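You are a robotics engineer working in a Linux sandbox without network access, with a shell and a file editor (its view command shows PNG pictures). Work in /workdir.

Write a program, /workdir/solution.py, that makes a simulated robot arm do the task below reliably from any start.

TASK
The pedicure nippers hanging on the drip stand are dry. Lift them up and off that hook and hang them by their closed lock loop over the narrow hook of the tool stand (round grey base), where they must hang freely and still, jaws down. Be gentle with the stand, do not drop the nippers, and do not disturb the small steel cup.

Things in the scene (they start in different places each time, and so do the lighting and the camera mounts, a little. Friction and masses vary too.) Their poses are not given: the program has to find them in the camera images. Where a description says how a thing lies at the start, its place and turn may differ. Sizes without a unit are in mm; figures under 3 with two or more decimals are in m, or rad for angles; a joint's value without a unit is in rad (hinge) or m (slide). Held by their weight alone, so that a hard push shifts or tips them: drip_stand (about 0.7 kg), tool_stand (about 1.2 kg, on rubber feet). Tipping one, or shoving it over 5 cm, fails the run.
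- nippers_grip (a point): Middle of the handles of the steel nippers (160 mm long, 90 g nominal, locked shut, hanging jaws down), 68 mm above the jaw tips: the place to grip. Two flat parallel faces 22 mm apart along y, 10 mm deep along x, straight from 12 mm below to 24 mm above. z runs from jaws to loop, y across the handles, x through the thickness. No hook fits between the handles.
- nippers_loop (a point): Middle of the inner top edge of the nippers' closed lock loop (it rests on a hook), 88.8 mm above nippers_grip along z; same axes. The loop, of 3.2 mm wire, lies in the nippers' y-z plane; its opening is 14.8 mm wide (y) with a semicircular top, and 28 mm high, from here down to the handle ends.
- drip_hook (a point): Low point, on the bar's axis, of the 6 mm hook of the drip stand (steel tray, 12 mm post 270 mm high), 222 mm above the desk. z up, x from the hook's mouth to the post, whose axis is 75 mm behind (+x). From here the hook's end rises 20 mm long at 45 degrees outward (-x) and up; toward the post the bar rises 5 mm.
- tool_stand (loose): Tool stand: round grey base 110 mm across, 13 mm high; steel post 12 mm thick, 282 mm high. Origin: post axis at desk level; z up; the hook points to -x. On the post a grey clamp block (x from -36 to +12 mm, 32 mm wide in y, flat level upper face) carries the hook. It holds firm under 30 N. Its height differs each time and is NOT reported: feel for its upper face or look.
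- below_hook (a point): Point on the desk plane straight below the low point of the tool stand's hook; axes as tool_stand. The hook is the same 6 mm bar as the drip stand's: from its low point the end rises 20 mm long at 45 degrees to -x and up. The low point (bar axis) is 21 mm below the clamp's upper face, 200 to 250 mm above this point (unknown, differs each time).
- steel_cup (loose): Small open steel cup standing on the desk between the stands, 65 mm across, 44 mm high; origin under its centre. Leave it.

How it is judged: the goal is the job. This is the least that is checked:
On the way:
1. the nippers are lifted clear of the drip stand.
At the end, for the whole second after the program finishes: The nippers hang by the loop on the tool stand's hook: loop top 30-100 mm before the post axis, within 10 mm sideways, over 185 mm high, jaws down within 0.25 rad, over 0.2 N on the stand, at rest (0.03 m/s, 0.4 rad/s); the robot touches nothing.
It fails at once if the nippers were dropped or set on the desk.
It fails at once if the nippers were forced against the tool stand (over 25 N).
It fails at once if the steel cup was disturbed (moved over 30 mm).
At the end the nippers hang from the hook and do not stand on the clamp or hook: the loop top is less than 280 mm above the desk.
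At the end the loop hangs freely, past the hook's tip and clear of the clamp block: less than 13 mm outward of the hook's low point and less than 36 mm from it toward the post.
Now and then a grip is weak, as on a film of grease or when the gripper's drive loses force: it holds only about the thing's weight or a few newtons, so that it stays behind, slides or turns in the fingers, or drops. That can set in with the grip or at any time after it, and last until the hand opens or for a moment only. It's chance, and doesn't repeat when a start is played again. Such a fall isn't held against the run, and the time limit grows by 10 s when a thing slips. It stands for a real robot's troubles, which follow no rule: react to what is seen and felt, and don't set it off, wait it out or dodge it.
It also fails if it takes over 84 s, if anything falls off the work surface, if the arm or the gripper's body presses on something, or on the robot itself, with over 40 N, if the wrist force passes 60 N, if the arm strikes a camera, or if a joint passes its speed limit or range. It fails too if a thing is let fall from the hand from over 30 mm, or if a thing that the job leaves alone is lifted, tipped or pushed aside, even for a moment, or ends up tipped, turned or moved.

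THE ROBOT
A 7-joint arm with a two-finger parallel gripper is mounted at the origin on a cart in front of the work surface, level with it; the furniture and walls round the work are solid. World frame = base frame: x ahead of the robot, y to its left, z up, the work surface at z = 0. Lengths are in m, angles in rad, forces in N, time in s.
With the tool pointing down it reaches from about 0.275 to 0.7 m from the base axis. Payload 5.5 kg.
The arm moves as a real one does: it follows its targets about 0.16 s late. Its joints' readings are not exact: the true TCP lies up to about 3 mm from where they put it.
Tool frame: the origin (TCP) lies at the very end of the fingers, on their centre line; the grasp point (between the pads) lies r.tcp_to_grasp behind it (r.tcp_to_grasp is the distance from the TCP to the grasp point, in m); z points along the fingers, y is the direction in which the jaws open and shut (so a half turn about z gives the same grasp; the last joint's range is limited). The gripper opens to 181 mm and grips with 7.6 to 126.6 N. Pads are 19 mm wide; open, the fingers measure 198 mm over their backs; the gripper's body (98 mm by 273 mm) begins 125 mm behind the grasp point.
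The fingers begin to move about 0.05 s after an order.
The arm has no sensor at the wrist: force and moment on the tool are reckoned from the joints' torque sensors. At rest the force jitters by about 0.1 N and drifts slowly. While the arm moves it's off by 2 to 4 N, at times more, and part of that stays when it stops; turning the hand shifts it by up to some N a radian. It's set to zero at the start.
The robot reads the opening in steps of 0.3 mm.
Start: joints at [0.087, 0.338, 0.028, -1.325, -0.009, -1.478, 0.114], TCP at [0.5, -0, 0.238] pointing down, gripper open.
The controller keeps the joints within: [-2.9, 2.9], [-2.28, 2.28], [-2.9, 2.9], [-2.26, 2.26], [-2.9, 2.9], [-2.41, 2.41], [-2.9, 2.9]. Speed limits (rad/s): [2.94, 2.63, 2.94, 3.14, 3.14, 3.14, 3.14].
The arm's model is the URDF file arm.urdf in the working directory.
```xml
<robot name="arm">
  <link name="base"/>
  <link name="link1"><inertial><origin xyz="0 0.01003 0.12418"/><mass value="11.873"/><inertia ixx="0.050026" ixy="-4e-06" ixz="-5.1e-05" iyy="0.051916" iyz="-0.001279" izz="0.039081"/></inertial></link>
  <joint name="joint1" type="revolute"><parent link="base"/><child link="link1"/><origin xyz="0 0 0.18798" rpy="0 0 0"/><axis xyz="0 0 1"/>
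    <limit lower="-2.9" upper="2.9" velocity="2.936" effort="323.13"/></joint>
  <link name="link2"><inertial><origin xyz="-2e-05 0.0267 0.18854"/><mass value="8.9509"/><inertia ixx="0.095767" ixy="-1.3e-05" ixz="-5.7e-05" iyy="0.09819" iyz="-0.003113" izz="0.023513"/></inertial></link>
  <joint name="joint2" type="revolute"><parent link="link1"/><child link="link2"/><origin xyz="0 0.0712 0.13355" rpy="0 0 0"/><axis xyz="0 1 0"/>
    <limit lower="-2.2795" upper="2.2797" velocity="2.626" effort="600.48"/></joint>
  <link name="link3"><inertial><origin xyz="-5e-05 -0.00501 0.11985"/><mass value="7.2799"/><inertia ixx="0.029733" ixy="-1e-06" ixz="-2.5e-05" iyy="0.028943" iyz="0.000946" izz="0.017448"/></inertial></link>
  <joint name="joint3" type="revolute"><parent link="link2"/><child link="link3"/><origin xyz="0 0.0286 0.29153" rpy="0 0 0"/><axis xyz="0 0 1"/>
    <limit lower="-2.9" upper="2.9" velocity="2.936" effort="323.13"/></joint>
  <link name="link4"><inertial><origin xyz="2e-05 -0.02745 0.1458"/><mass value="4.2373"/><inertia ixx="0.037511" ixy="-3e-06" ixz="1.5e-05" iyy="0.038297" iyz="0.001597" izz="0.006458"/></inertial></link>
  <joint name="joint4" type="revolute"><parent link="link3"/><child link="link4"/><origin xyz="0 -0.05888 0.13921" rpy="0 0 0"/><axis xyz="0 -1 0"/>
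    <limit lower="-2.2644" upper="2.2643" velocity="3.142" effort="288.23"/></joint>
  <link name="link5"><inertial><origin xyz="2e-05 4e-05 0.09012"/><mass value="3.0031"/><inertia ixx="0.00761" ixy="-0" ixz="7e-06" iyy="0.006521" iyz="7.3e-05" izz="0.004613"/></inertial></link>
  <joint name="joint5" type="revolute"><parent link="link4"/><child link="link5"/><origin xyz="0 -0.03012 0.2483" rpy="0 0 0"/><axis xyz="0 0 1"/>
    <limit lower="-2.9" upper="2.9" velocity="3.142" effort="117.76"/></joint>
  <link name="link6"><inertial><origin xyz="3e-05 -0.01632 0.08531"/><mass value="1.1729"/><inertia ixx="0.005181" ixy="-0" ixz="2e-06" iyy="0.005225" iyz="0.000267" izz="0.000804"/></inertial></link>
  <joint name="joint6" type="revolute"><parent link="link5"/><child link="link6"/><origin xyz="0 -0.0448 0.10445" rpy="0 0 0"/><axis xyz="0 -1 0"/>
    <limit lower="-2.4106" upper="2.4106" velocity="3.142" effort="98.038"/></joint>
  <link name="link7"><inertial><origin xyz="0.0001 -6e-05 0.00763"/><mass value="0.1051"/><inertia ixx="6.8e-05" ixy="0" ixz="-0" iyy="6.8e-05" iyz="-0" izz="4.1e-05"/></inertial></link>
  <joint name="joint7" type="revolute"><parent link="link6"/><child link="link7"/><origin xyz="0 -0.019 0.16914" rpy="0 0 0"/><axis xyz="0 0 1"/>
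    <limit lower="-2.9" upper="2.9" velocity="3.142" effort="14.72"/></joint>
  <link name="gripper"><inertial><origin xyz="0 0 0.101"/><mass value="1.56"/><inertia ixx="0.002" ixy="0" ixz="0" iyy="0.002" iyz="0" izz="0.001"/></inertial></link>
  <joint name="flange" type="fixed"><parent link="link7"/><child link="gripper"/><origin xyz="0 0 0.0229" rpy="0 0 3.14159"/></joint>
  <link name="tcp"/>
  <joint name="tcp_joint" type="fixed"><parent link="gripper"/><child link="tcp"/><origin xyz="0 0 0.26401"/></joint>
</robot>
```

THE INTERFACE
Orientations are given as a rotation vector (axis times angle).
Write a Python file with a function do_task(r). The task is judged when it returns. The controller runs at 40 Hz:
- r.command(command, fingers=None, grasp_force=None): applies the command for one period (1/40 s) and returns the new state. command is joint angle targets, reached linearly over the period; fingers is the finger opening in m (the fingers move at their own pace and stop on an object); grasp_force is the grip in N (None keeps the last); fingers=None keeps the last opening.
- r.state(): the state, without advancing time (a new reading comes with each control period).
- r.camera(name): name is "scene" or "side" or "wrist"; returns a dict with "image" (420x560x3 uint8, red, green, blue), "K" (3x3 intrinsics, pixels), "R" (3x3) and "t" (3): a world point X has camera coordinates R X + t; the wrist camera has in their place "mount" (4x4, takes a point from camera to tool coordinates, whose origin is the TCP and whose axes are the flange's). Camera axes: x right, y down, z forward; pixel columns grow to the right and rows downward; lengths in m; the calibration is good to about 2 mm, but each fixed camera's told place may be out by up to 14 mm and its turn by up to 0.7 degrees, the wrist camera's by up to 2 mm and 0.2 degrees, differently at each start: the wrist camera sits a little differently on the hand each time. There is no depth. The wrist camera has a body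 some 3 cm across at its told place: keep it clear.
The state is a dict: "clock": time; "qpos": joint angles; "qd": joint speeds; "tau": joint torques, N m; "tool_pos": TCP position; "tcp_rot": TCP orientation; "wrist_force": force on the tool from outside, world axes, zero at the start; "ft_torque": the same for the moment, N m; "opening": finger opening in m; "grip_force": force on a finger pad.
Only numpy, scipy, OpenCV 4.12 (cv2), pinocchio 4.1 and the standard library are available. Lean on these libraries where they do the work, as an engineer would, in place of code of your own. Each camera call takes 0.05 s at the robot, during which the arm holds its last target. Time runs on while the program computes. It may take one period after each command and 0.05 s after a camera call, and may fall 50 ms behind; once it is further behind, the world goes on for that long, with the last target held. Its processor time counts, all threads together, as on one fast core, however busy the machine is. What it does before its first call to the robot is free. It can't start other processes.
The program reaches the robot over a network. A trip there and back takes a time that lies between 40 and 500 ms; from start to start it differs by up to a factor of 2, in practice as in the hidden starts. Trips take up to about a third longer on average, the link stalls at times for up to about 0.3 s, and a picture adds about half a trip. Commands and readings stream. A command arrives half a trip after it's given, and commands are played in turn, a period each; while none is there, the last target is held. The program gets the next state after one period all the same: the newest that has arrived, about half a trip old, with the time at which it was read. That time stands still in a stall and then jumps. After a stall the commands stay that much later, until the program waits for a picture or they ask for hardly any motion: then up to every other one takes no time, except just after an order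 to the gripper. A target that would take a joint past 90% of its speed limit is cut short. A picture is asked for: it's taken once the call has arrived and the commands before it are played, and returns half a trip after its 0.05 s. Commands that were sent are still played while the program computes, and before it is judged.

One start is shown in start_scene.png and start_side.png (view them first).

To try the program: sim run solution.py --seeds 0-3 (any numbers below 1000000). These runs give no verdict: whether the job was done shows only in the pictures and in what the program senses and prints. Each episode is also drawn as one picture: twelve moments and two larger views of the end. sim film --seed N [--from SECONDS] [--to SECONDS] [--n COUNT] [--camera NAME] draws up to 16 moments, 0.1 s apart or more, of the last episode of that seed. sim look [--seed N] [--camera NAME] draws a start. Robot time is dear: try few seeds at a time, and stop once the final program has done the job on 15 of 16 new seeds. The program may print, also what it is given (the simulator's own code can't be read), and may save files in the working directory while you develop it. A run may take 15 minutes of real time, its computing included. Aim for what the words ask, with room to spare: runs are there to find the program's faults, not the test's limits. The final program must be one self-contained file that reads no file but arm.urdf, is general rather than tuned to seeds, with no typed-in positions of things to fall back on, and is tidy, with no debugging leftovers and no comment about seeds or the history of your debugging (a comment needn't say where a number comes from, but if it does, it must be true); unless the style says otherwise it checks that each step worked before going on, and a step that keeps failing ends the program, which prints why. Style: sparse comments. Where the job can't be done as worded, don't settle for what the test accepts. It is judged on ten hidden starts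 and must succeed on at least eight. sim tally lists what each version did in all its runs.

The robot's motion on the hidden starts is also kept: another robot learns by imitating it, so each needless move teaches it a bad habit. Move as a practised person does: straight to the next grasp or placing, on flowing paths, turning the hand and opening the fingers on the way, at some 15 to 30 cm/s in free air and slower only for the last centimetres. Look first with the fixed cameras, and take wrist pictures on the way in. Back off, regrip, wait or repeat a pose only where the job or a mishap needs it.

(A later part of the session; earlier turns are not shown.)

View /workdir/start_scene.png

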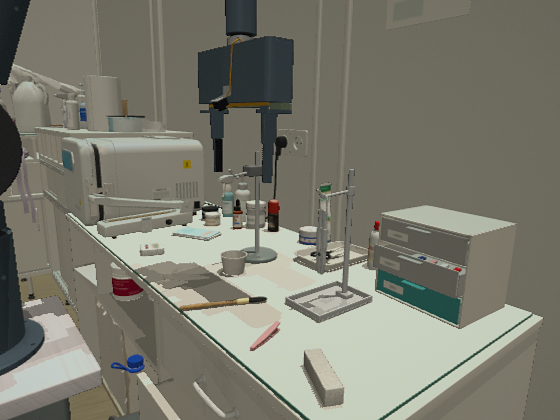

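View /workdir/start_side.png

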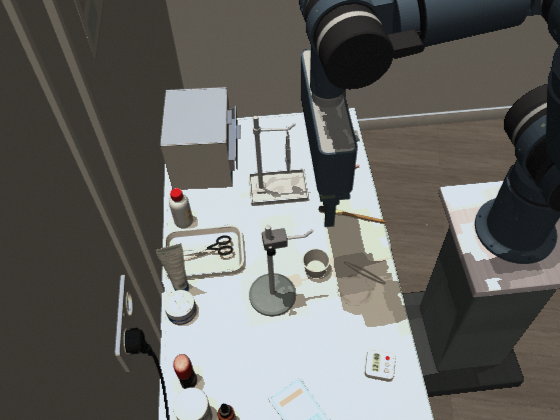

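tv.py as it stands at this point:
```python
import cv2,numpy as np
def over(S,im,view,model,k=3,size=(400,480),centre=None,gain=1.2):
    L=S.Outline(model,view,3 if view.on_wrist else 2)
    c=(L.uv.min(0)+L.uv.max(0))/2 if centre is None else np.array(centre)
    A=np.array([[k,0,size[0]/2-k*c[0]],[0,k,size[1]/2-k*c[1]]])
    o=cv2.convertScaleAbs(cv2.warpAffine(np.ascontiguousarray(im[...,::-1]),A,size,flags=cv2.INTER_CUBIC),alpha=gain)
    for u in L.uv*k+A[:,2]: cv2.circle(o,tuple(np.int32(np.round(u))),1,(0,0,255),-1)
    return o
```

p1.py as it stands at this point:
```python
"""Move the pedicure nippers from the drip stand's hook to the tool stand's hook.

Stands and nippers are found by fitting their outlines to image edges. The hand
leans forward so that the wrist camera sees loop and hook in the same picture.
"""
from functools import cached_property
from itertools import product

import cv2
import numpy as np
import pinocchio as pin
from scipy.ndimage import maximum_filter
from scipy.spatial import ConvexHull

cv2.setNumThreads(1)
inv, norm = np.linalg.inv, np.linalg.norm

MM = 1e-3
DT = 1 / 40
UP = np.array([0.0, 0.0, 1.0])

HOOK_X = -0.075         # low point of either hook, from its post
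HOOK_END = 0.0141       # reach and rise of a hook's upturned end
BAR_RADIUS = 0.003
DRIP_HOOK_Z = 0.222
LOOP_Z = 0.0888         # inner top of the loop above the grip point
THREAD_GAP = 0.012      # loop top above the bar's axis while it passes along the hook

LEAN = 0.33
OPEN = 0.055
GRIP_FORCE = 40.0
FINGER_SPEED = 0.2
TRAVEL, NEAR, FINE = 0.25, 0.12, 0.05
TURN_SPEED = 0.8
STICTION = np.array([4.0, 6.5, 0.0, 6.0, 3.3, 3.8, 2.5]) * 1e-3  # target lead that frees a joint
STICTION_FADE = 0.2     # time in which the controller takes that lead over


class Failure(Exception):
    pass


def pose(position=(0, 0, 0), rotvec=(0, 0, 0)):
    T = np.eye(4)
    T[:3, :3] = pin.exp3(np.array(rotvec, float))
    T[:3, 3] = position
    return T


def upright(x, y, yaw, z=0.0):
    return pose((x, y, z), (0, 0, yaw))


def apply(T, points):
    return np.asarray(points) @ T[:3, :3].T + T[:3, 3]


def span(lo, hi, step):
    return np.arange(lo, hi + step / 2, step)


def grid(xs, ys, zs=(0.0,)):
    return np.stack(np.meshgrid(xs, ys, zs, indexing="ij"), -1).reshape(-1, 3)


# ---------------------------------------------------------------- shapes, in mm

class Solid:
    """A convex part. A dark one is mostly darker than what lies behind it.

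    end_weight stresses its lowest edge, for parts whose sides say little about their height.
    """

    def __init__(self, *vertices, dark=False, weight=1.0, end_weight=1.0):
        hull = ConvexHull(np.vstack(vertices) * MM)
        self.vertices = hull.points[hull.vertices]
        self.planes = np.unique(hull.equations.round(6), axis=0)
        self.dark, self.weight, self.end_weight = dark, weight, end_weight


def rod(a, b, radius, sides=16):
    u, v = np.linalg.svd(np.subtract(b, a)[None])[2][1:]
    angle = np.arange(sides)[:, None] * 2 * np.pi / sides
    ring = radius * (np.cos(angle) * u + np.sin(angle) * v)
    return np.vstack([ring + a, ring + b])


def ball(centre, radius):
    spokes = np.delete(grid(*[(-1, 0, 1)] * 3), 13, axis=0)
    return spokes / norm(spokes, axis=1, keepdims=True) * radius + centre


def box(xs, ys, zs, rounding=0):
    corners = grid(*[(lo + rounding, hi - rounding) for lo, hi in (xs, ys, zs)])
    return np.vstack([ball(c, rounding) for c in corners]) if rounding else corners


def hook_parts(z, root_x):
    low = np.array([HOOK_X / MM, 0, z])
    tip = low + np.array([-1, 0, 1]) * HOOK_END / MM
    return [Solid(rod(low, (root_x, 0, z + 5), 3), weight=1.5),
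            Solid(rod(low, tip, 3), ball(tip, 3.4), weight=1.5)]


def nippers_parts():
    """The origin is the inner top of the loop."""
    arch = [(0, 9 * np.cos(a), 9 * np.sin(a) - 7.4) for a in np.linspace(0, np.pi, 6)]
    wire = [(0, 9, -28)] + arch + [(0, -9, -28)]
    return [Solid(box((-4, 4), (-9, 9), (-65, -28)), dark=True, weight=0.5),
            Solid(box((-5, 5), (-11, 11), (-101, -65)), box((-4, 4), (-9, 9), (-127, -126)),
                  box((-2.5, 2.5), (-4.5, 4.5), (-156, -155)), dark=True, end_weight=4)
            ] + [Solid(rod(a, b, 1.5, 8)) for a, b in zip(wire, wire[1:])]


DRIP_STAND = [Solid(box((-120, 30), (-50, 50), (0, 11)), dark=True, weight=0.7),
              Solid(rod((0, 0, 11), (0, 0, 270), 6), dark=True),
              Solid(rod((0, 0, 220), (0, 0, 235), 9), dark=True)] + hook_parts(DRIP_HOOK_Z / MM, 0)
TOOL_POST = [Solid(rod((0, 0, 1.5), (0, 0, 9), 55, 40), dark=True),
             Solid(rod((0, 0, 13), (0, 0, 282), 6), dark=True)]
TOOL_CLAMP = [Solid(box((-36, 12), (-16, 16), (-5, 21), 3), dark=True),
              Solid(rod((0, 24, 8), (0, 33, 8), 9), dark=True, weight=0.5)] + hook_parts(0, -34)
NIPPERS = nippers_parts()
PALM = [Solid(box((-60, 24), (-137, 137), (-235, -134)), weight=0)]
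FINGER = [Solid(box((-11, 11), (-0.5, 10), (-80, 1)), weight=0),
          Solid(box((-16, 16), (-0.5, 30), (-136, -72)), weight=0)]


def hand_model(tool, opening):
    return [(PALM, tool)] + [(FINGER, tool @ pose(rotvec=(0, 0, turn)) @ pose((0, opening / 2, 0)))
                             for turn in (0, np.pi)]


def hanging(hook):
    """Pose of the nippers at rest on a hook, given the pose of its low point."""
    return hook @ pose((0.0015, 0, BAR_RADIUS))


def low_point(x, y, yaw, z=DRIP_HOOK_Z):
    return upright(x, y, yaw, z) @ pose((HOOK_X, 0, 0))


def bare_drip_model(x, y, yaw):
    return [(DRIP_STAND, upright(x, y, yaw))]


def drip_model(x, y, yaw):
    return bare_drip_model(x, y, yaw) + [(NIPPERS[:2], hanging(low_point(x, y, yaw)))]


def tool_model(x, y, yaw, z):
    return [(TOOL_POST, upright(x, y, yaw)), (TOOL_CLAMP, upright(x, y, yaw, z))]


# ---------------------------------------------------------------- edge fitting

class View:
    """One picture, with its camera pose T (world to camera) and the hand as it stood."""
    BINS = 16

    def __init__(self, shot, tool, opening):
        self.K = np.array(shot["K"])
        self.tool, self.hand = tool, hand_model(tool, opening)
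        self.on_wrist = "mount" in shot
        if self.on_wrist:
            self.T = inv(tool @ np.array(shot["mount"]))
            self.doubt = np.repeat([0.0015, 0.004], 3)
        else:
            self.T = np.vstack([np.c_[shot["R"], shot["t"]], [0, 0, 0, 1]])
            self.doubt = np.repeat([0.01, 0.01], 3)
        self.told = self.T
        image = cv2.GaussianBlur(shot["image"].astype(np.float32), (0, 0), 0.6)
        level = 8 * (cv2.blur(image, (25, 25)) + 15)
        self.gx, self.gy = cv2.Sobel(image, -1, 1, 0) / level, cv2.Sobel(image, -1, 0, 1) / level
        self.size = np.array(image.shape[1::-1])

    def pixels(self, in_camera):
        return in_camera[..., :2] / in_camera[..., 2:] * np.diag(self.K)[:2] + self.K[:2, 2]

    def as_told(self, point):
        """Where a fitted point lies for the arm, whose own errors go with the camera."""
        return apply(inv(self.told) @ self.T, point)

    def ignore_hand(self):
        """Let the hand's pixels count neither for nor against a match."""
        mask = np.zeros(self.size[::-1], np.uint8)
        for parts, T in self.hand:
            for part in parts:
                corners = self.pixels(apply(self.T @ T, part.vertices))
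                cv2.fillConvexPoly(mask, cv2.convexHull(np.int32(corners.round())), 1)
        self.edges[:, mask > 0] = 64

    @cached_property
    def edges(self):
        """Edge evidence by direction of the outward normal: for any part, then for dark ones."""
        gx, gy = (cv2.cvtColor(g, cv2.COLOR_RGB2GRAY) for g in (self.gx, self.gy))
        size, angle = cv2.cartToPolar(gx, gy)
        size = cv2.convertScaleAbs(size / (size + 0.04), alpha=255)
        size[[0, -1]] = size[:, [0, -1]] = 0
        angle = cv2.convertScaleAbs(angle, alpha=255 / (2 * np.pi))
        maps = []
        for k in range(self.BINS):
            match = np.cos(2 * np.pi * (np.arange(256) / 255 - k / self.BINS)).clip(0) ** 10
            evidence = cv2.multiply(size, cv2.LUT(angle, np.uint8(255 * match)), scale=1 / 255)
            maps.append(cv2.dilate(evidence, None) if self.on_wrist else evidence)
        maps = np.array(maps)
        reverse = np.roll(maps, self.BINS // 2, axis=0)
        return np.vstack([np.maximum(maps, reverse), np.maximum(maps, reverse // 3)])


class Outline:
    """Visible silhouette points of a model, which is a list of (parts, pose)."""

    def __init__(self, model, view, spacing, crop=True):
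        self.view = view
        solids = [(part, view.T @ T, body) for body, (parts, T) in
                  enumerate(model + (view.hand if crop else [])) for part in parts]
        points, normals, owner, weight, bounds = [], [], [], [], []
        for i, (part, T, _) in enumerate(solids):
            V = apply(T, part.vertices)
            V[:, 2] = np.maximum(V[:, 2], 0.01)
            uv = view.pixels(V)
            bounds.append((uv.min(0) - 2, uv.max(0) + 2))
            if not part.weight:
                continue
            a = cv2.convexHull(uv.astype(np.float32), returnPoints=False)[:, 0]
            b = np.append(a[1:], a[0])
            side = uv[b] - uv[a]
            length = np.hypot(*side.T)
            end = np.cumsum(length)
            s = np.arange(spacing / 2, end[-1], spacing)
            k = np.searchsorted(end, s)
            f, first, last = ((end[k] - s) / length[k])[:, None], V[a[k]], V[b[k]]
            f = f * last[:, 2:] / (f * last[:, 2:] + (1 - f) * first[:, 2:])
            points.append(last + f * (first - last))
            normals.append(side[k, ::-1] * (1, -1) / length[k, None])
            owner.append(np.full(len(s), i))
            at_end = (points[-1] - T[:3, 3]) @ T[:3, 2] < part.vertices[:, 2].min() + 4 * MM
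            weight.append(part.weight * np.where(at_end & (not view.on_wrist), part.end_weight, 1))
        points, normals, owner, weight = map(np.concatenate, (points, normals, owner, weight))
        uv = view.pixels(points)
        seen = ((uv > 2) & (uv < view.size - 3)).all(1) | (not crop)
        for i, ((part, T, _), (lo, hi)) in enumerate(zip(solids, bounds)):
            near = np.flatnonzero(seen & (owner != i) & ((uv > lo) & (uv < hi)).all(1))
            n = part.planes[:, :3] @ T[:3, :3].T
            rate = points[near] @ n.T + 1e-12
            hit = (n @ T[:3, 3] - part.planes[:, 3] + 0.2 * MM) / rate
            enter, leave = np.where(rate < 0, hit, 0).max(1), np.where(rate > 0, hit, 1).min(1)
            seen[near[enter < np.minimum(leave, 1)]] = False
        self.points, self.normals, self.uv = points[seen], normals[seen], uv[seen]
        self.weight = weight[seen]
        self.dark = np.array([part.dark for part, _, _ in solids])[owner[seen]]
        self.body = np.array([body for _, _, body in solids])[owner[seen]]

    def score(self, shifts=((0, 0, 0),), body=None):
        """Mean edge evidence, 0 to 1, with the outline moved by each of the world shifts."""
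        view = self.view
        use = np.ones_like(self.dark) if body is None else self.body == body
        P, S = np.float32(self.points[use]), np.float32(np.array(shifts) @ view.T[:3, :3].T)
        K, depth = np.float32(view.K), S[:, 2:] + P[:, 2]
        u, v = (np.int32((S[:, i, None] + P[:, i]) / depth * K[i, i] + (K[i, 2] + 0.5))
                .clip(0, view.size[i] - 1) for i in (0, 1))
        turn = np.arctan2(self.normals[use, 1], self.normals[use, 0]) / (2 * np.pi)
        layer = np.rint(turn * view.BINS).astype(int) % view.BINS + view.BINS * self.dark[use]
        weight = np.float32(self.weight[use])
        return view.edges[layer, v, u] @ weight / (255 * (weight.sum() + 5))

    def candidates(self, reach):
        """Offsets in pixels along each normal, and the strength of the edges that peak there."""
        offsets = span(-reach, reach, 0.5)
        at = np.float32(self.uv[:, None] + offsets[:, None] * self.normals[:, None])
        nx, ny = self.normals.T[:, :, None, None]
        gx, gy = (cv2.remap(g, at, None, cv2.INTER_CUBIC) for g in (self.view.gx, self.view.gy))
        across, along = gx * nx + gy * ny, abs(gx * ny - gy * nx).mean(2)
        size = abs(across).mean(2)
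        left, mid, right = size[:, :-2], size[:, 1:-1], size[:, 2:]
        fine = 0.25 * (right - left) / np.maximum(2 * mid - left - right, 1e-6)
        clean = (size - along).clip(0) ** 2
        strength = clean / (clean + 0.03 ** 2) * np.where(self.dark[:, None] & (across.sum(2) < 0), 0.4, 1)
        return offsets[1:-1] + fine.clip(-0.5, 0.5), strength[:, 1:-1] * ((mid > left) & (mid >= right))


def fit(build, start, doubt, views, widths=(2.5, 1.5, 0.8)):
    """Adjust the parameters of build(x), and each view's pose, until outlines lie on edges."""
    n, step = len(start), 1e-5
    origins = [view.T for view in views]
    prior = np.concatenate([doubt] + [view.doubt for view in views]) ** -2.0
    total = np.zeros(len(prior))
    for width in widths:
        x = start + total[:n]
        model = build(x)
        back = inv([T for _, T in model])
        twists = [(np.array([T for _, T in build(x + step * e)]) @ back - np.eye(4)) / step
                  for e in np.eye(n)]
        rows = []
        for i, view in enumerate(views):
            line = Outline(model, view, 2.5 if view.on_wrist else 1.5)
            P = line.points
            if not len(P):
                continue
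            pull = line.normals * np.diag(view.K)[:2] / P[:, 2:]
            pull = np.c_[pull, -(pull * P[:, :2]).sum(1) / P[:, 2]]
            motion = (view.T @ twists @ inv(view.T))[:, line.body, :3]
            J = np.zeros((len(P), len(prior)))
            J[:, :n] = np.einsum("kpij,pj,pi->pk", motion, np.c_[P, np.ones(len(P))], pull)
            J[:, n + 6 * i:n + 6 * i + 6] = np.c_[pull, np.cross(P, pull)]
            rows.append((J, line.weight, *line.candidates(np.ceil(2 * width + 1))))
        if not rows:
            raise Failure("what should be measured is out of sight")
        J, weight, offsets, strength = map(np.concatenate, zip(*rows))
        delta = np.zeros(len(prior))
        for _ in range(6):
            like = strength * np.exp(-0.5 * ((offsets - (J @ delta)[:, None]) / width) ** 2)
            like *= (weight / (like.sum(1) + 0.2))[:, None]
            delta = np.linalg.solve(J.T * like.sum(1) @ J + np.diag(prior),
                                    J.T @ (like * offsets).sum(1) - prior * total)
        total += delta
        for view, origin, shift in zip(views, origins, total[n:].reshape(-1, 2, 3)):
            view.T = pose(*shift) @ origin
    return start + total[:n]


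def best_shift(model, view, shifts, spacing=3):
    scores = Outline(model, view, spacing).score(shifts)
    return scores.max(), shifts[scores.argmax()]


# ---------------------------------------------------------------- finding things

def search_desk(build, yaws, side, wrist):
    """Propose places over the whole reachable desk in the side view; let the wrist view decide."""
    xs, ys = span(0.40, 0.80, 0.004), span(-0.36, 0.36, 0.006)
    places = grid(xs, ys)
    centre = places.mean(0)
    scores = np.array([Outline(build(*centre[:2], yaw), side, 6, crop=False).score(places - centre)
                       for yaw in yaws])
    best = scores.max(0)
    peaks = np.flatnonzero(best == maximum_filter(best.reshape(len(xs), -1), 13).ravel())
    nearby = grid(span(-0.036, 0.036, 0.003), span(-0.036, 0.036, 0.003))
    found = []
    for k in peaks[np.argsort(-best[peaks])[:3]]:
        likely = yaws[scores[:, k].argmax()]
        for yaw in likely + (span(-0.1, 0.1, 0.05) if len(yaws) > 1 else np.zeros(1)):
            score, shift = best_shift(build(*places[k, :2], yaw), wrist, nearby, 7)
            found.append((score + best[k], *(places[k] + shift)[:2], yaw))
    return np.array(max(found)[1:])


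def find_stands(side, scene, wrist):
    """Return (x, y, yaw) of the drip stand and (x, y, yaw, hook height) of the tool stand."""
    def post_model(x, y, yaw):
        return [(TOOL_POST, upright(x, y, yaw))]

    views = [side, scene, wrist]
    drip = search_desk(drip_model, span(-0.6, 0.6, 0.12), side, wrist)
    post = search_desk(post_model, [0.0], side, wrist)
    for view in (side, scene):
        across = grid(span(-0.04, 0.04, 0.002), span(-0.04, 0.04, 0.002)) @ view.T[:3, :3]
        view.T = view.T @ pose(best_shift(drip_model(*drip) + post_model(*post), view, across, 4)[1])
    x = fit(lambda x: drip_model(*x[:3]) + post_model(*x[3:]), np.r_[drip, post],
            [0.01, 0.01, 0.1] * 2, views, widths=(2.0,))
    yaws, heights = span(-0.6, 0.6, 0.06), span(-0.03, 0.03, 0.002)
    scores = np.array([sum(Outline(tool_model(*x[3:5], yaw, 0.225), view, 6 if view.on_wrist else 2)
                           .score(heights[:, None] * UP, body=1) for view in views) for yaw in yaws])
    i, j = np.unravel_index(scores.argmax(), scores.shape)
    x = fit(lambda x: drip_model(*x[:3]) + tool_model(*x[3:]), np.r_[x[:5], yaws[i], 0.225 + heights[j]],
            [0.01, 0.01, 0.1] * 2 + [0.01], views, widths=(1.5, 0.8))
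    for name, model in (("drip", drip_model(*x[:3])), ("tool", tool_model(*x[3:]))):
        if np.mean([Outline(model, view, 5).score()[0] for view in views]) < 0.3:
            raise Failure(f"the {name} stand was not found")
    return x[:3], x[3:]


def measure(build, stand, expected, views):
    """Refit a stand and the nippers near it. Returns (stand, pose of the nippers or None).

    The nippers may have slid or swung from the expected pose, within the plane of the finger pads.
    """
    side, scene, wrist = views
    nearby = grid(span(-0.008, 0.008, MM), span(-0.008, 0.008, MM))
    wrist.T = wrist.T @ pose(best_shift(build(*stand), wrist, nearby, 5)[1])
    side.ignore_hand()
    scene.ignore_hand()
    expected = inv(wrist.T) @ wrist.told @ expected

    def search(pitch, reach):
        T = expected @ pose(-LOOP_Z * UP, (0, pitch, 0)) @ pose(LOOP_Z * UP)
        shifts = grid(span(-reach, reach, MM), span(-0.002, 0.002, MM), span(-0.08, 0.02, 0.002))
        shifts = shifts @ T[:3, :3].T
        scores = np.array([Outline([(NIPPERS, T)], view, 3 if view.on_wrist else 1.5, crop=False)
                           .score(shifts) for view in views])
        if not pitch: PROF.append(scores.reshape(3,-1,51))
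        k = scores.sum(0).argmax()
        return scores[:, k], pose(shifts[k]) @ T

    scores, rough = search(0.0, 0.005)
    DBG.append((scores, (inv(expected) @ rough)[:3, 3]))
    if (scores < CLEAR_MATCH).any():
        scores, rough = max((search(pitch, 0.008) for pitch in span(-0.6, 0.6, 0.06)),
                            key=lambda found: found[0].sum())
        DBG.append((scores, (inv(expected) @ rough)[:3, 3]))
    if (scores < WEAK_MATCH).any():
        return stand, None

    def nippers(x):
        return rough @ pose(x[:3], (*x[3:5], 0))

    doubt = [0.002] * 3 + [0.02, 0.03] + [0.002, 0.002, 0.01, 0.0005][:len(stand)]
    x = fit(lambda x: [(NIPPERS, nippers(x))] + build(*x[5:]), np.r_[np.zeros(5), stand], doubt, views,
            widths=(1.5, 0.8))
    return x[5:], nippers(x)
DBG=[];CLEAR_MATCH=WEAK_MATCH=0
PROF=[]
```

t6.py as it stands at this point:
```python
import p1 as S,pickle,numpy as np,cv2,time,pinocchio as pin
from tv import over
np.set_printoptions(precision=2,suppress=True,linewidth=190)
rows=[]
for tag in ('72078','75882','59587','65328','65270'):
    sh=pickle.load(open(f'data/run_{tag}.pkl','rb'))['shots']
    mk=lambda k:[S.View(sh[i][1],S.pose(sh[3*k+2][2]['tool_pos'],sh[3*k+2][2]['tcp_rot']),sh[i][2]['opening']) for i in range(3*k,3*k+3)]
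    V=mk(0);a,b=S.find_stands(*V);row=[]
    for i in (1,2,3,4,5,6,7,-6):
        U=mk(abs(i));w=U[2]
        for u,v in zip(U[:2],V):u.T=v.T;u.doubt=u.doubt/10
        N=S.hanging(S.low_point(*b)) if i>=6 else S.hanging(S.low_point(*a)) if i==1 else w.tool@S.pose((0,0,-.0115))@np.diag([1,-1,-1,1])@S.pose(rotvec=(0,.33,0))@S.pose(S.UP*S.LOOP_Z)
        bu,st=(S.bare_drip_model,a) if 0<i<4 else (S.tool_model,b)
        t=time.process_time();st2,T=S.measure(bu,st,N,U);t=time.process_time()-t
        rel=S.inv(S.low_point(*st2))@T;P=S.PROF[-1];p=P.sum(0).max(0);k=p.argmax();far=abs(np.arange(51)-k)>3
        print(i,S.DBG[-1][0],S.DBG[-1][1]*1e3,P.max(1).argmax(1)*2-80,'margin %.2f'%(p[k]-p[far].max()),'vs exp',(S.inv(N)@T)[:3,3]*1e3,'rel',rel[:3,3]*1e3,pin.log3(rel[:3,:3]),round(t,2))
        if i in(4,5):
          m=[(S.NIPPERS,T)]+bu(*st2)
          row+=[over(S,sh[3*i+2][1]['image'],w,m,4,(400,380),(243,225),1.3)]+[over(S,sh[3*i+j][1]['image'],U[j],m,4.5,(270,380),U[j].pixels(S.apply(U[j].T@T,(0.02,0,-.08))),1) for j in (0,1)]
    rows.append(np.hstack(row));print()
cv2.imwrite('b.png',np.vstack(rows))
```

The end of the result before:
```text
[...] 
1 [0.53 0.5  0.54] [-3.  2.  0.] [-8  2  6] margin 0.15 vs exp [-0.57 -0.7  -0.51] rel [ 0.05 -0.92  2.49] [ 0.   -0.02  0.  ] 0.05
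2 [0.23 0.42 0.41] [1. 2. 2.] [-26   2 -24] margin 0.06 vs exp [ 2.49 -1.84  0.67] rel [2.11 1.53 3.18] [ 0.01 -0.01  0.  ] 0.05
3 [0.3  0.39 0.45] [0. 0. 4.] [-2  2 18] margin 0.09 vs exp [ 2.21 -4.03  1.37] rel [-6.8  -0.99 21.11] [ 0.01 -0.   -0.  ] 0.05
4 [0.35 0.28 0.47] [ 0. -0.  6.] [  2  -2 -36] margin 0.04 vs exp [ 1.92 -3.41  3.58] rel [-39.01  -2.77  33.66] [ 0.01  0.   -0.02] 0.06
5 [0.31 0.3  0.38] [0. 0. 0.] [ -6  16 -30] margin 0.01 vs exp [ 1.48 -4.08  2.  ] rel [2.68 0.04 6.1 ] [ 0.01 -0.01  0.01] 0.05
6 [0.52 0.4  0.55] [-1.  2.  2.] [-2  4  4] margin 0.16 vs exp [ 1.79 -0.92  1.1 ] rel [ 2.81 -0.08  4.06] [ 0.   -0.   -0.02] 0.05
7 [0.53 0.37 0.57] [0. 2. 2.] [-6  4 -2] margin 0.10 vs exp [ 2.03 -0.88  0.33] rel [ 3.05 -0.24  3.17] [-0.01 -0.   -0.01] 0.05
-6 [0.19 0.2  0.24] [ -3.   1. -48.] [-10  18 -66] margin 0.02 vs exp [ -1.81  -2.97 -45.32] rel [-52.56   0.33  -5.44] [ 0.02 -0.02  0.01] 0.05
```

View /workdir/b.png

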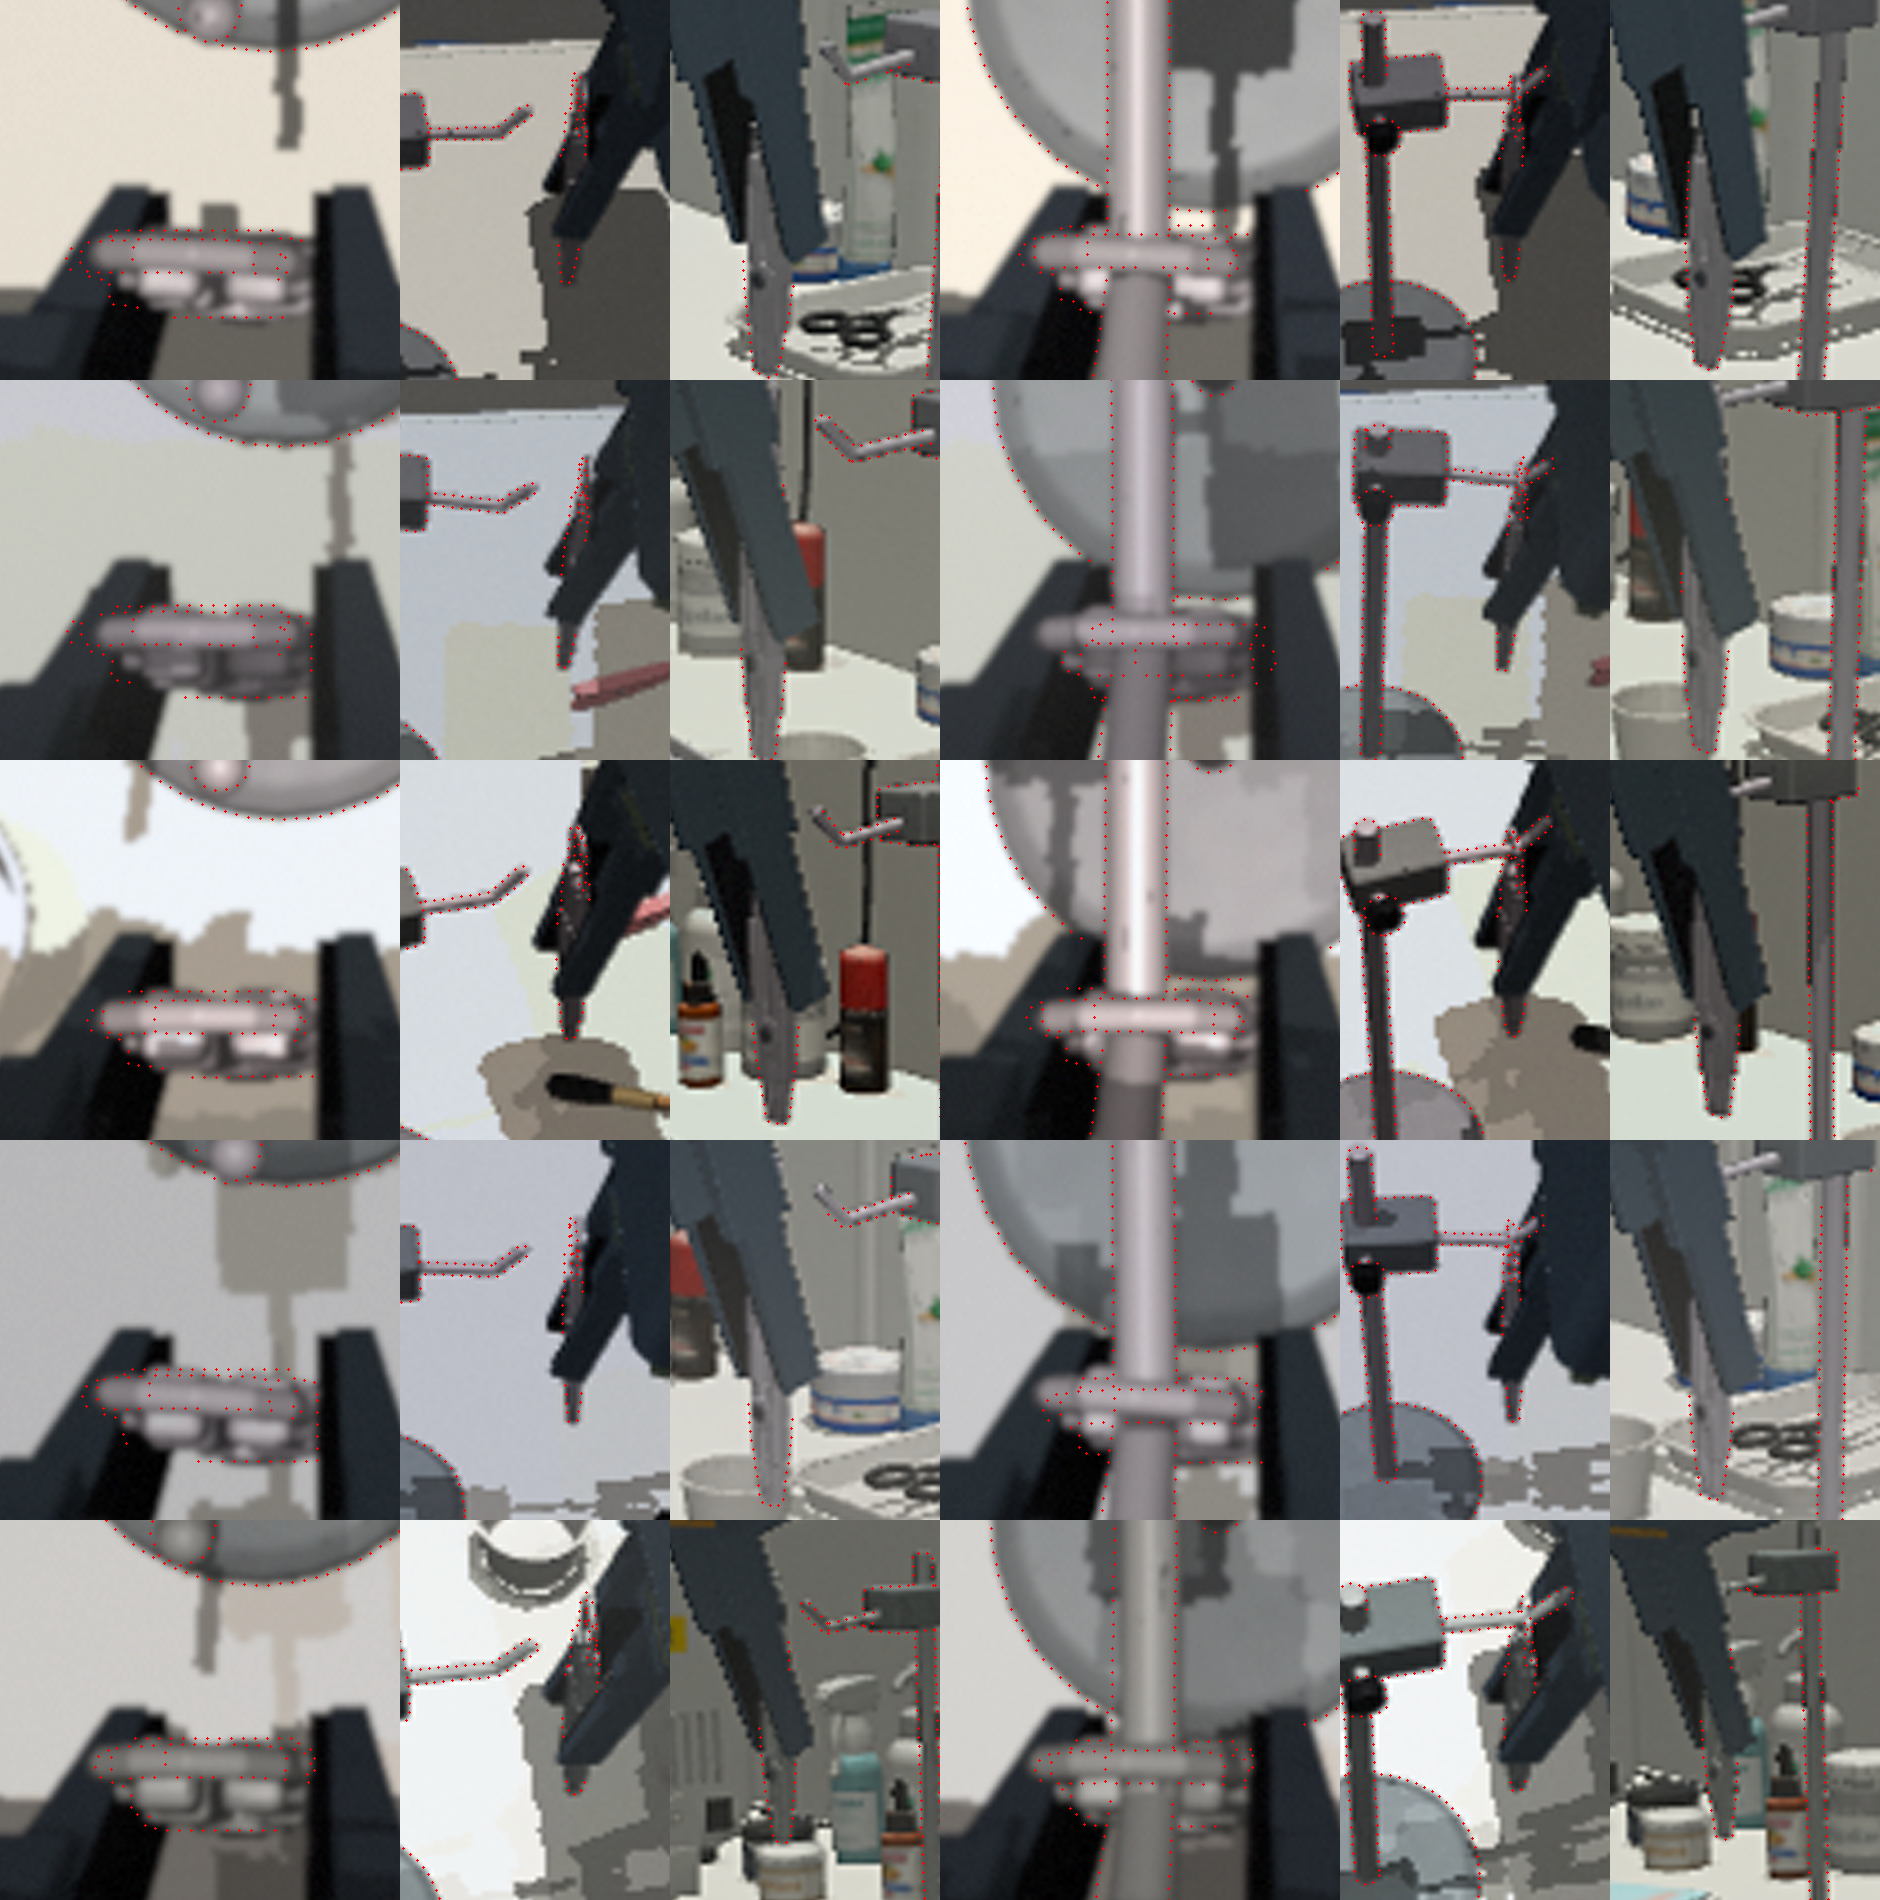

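```bash
cd /workdir; python3 - <<'E'
s=open('p1.py').read()
s=s.replace("dark=True","shade=DARK").replace("dark=False","shade=0").replace("self.dark, self.weight, self.end_weight = dark,","self.shade, self.weight, self.end_weight = shade,")
s=s.replace('A convex part. A dark one is mostly darker than what lies behind it.','A convex part. Its shade says if it is mostly darker or lighter than its background.')
s=s.replace("class Solid:","DARK, LIGHT = 1, -1\n\n\nclass Solid:")
a=s.index("def nippers_parts");b=s.index("DRIP_STAND =")
s=s[:a]+'''def nippers_parts():
    """The origin is the inner top of the loop."""
    arch = [(0, 8.6 * np.cos(a), 9 * np.sin(a) - 7.4) for a in np.linspace(0.3, np.pi - 0.3, 5)]
    handle_ends = Solid(box((-4, 4), (-9, 9), (-65, -28)), shade=DARK, weight=0.5)
    body = Solid(box((-5, 5), (-11, 11), (-101, -65)), box((-4, 4), (-9, 9), (-127, -126)),
                 box((-2.5, 2.5), (-4.5, 4.5), (-156, -155)), shade=DARK, end_weight=4)
    return ([handle_ends, body]
            + [Solid(rod((0, y, -28), (0, y, -6), 1.4, 8), weight=0.3) for y in (-8.4, 8.4)]
            + [Solid(ball(a, 1.4), ball(b, 1.4), shade=LIGHT) for a, b in zip(arch, arch[1:])])


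'''+s[b:]
s=s.replace('''        self.dark = np.array([part.dark for part, _, _ in solids])[owner[seen]]
''','''        shade = np.array([part.shade for part, _, _ in solids])[owner[seen]]
        self.normals[shade == LIGHT] *= -1
        self.signed = shade != 0
''').replace("self.dark","self.signed").replace("of the outward normal: for any part, then for dark ones","of the normal: of either sign, then brightening along it")
s=s[:s.index("def measure(")]+'''def refit_stand(build, stand, views):
    """Refine a stand from close by, which also ties the wrist camera to it."""
    wrist = views[-1]
    nearby = grid(span(-0.01, 0.01, MM), span(-0.01, 0.01, MM))
    wrist.T = wrist.T @ pose(best_shift(build(*stand), wrist, nearby, 5)[1])
    stand = fit(lambda x: build(*x), stand, [0.002, 0.002, 0.01, 0.0003][:len(stand)], views, (2.0, 0.8))
    if Outline(build(*stand), wrist, 5).score()[0] < 0.35:
        raise Failure("the stand is no longer where it was")
    return stand


def find_nippers(expected, held, stand_model, views):
    """Pose of the nippers, which may have slid or swung from the expected pose; None if unseen."""
    sideways = (0.0,) if held else span(-0.002, 0.002, MM)
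    heights = span(-0.08, 0.02, 0.002) if held else span(-0.004, 0.012, 0.002)
    for view in views[:-1]:
        view.ignore_hand()

    def search(pitch, reach):
        pivot = pose(-LOOP_Z * UP * held)
        T = expected @ pivot @ pose(rotvec=(0, pitch, 0)) @ inv(pivot)
        shifts = grid(span(-reach, reach, MM), sideways, heights)
        scores = np.mean([Outline([(NIPPERS, T)], view, 3 if view.on_wrist else 1.5, crop=False)
                          .score(shifts @ T[:3, :3].T) for view in views], axis=0)
        if not pitch: PROF.append(scores.reshape(-1,len(heights)).max(0))
        k = (scores + 0.01 * (abs(shifts[:, 2]) < 0.005)).argmax()
        return scores[k], T @ pose(shifts[k])

    score, rough = search(0.0, 0.005)
    if score < CLEAR_MATCH:
        score, rough = max((search(pitch, 0.008 if held else 0.03) for pitch in span(-0.6, 0.6, 0.05)),
                           key=lambda found: found[0])
    DBG.append((score, (inv(expected) @ rough)[:3, 3]))
    if score < WEAK_MATCH:
        return None

    def moved(x):
        return rough @ pose(x[:3], (*x[3:], 0))

    play = 1e-3 if held else 1
    doubt = [0.002, 0.002 * play, 0.002, 0.03 * play, 0.03]
    return moved(fit(lambda x: [(NIPPERS, moved(x))] + stand_model, np.zeros(5), doubt, views, (1.2, 0.8)))
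DBG=[];PROF=[];CLEAR_MATCH=WEAK_MATCH=0
'''
s=s.replace('''    def as_told(self, point):
        """Where a fitted point lies for the arm, whose own errors go with the camera."""
        return apply(inv(self.told) @ self.T, point)
''','''    @property
    def fitted_tool(self):
        """The tool's pose among the fitted things; the arm's own errors move with the wrist camera."""
        return inv(self.T) @ self.told @ self.tool
''')
open('p1.py','w').write(s)
E
cat > t6.py <<'E'
import p1 as S,pickle,numpy as np,cv2,time,pinocchio as pin
from tv import over
np.set_printoptions(precision=2,suppress=True,linewidth=190)
rows=[]
for tag in ('72078','75882','59587','65328','65270'):
    sh=pickle.load(open(f'data/run_{tag}.pkl','rb'))['shots']
    mk=lambda k:[S.View(sh[i][1],S.pose(sh[3*k+2][2]['tool_pos'],sh[3*k+2][2]['tcp_rot']),sh[i][2]['opening']) for i in range(3*k,3*k+3)]
    V=mk(0);a,b=S.find_stands(*V);row=[]
    for i in (1,2,3,4,5,6,-6,-4):
        t=time.process_time();U=mk(abs(i));w=U[2]
        for u,v in zip(U[:2],V):u.T=v.T;u.doubt=u.doubt/10
        bu,st=(S.bare_drip_model,a) if 0<i<4 else (S.tool_model,b)
        st2=S.refit_stand(bu,st,U);held=i in(2,3,4,5,-6)
        N=S.hanging(S.low_point(*st2)) if not held else w.fitted_tool@S.pose((0,0,-.0115))@np.diag([1,-1,-1,1])@S.pose(rotvec=(0,.33,0))@S.pose(S.UP*S.LOOP_Z)
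        T=S.find_nippers(N,held,bu(*st2),U);t=time.process_time()-t
        rel=S.inv(S.low_point(*st2))@T;p=S.PROF[-1];k=p.argmax();far=abs(np.arange(len(p))-k)>3
        print(i,'%.2f %.2f'%(S.Outline(bu(*st2),w,5).score()[0],S.DBG[-1][0]),S.DBG[-1][1]*1e3,'margin %.3f'%(p[k]-p[far].max()),'vs exp',(S.inv(N)@T)[:3,3]*1e3,'rel',rel[:3,3]*1e3,pin.log3(rel[:3,:3]),(w.fitted_tool-w.tool)[:3,3]*1e3,round(t,2))
    print()
E
OMP_NUM_THREADS=1 python3 t6.py
```

```text
1 0.69 0.45 [ 1. -0.  0.] margin 0.042 vs exp [0.34 0.55 0.93] rel [1.84 0.55 3.93] [-0.01  0.    0.  ] [ 0.61 -2.33  2.27] 0.08
2 0.70 0.32 [-1.  0.  0.] margin 0.010 vs exp [ 0.05 -0.   -4.59] rel [ 2.17  0.06 -2.45] [-0.    0.02  0.  ] [ 2.3  -2.99 -0.8 ] 0.07
3 0.70 0.31 [-1.  0.  4.] margin 0.012 vs exp [-0.58  0.    2.69] rel [-7.55  0.42 21.31] [-0.   -0.01 -0.  ] [ 2.47 -2.49 -1.04] 0.07
4 0.69 0.33 [-1. -0.  2.] margin 0.026 vs exp [-1.06  0.    1.26] rel [-41.05  -0.48  34.28] [-0.    0.   -0.01] [ 0.92 -2.26  2.96] 0.07
5 0.68 0.33 [-1.  0.  2.] margin 0.027 vs exp [-0.76  0.    1.14] rel [ 0.89 -0.67  7.48] [-0. -0. -0.] [ 1.61 -3.2   2.09] 0.08
6 0.66 0.50 [ 0. -1.  2.] margin 0.081 vs exp [ 0.15 -0.26 -0.01] rel [ 1.65 -0.26  2.99] [-0.  0.  0.] [ 1.27 -2.89  2.84] 0.07
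-6 0.67 0.17 [-3.  0. 12.] margin 0.011 vs exp [-3.04 -0.   16.17] rel [-53.01  -1.46  58.62] [-0.   -0.    0.01] [ 1.32 -2.86  2.76] 0.07
-4 0.70 0.13 [-5.  2. 12.] margin 0.022 vs exp [-6.09  2.78 13.32] rel [-4.59  2.78 16.32] [-0.    0.01  0.  ] [ 1.12 -2.21  2.56] 0.07

1 0.71 0.43 [1. 0. 4.] margin 0.049 vs exp [ 0.2  -0.38  1.6 ] rel [ 1.7  -0.38  4.6 ] [ 0.01 -0.   -0.  ] [ 0.53 -0.13  3.52] 0.07
2 0.68 0.35 [ 0.  0. -2.] margin 0.025 vs exp [-0.15  0.   -2.83] rel [-0.02 -0.57  4.12] [ 0.   -0.01  0.  ] [ 1.02 -0.17  4.52] 0.07
3 0.69 0.36 [0. 0. 0.] margin 0.055 vs exp [-0.38  0.   -0.77] rel [-7.82  0.65 21.43] [ 0.   -0.01 -0.  ] [0.74 0.21 2.64] 0.07
4 0.72 0.40 [0. 0. 2.] margin 0.007 vs exp [-0.13  0.    0.19] rel [-40.28   0.08  33.9 ] [ 0.    0.01 -0.  ] [0.09 0.13 3.72] 0.07
5 0.67 0.40 [0. 0. 0.] margin 0.032 vs exp [-0.31  0.   -0.86] rel [ 1.06 -0.5   8.35] [ 0.  0. -0.] [ 0.44 -0.98  4.52] 0.07
6 0.70 0.51 [ 1. -1. -2.] margin 0.031 vs exp [ 1.22 -0.07 -1.96] rel [ 2.72 -0.07  1.04] [-0.01  0.01  0.  ] [-0.15 -0.14  5.05] 0.07
-6 0.70 0.15 [ -4.   0. -48.] margin 0.000 vs exp [ -6.45   0.   -48.99] rel [-56.42  -1.31  -4.33] [ 0.   -0.02  0.01] [-0.01 -0.18  4.83] 0.07
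-4 0.71 0.07 [4. 2. 4.] margin 0.003 vs exp [3.96 2.17 6.62] rel [5.46 2.17 9.62] [ 0.02 -0.01 -0.  ] [0.01 0.25 3.87] 0.07

1 0.72 0.46 [ 0. -1.  2.] margin 0.033 vs exp [ 0.21 -0.32  0.63] rel [ 1.71 -0.32  3.63] [-0.01 -0.    0.  ] [-0.01 -1.94  2.56] 0.07
2 0.70 0.35 [-1.  0. -4.] margin 0.033 vs exp [-0.75  0.   -4.09] rel [-0.59 -0.49  2.48] [-0.01 -0.02 -0.  ] [ 0.37 -2.25  4.16] 0.07
3 0.68 0.36 [-1. -0.  4.] margin 0.040 vs exp [-0.46 -0.    1.32] rel [-6.56  0.38 21.24] [-0.01  0.   -0.  ] [ 1.31 -2.01  0.08] 0.07
4 0.76 0.40 [-1.  0.  0.] margin 0.028 vs exp [-0.94  0.    0.12] rel [-42.25   0.34  33.49] [ 0. -0.  0.] [-0.42  0.17  3.66] 0.07
5 0.71 0.42 [-1. -0.  2.] margin 0.049 vs exp [-0.74  0.    0.43] rel [ 1.84 -1.1   7.65] [ 0. -0.  0.] [ 0.47 -0.85  2.76] 0.07
6 0.73 0.52 [0. 0. 2.] margin 0.089 vs exp [ 0.06 -0.02 -0.04] rel [ 1.56 -0.02  2.96] [0. 0. 0.] [-0.22  0.12  3.49] 0.07
-6 0.73 0.18 [ 5.  0. 18.] margin 0.008 vs exp [ 5.38  0.   18.83] rel [-44.44  -0.45  62.49] [ 0.    0.04 -0.  ] [-0.23  0.03  3.55] 0.07
-4 0.76 0.13 [ 5. -2.  2.] margin 0.014 vs exp [ 3.75 -4.38  1.34] rel [ 5.25 -4.38  4.34] [-0.01 -0.02 -0.  ] [-0.42  0.27  3.65] 0.07

1 0.70 0.47 [ 0. -1.  4.] margin 0.051 vs exp [-0.13 -0.14  1.81] rel [ 1.37 -0.14  4.81] [ 0.   -0.01  0.  ] [ 1.92  1.68 -0.94] 0.07
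2 0.69 0.37 [-1.  0.  4.] margin 0.014 vs exp [-0.8   0.    3.24] rel [ 1.62 -0.09  4.9 ] [ 0. -0. -0.] [ 2.45  1.23 -1.22] 0.07
3 0.68 0.34 [-1.  0.  4.] margin 0.019 vs exp [-1.04  0.    1.78] rel [-7.68  0.25 21.66] [-0.01 -0.01 -0.  ] [ 1.5  -0.05 -0.36] 0.07
4 0.71 0.37 [-1. -0.  0.] margin 0.019 vs exp [-0.96  0.    1.25] rel [-40.74   1.    33.21] [-0.    0.    0.01] [0.86 1.67 1.87] 0.07
5 0.71 0.34 [-1.  0.  4.] margin 0.041 vs exp [-0.91  0.    1.79] rel [ 1.09 -0.04  7.8 ] [ 0.    0.01 -0.01] [1.54 0.82 1.9 ] 0.07
6 0.69 0.45 [-0. -2.  2.] margin 0.066 vs exp [ 0.24 -1.61 -0.04] rel [ 1.74 -1.61  2.96] [ 0.01  0.   -0.  ] [0.68 1.29 1.95] 0.07
-6 0.69 0.14 [-4.  0. 20.] margin 0.004 vs exp [-2.36 -0.   18.33] rel [-52.18  -0.51  60.53] [-0.    0.04  0.  ] [0.67 1.29 1.93] 0.08
-4 0.71 0.08 [-2. -2.  4.] margin 0.018 vs exp [-1.57 -1.33  6.18] rel [-0.07 -1.33  9.18] [-0.03  0.02 -0.  ] [0.9  1.73 1.78] 0.08

1 0.71 0.52 [ 0. -1.  0.] margin 0.047 vs exp [ 0.32 -0.17  0.62] rel [ 1.82 -0.17  3.62] [-0. -0.  0.] [ 2.46 -3.09 -0.27] 0.07
2 0.70 0.33 [-0. -0.  4.] margin 0.021 vs exp [0.82 0.   1.83] rel [ 1.98 -0.66  3.73] [ 0.    0.01 -0.  ] [ 2.47 -3.84 -1.08] 0.07
3 0.70 0.39 [0. 0. 2.] margin 0.015 vs exp [0.93 0.   0.91] rel [-6.99 -1.15 21.08] [ 0. -0. -0.] [ 1.99 -4.19  0.  ] 0.07
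4 0.75 0.35 [ 1.  0. -2.] margin 0.035 vs exp [ 0.98 -0.   -0.62] rel [-39.05  -2.8   31.5 ] [ 0.    0.01 -0.02] [ 1.5  -3.08  2.25] 0.07
5 0.70 0.31 [ 1.  0. -4.] margin 0.001 vs exp [ 1.19 -0.   -0.97] rel [ 3.68 -0.27  4.92] [0.   0.01 0.01] [ 1.9  -3.32  1.7 ] 0.07
6 0.71 0.50 [1. 0. 2.] margin 0.078 vs exp [1.36 0.72 1.03] rel [2.86 0.72 4.03] [-0. -0.  0.] [ 1.46 -2.97  2.  ] 0.07
-6 0.71 0.20 [-1.  0. -8.] margin 0.014 vs exp [-1.07 -0.   -8.44] rel [-50.83   0.17  33.42] [ 0. -0.  0.] [ 1.38 -2.73  2.08] 0.07
-4 0.75 0.11 [ 5. -1. 12.] margin 0.022 vs exp [ 6.9  -1.    9.62] rel [ 8.4  -1.   12.62] [-0.01  0.01  0.  ] [ 1.49 -3.12  2.29] 0.07
```

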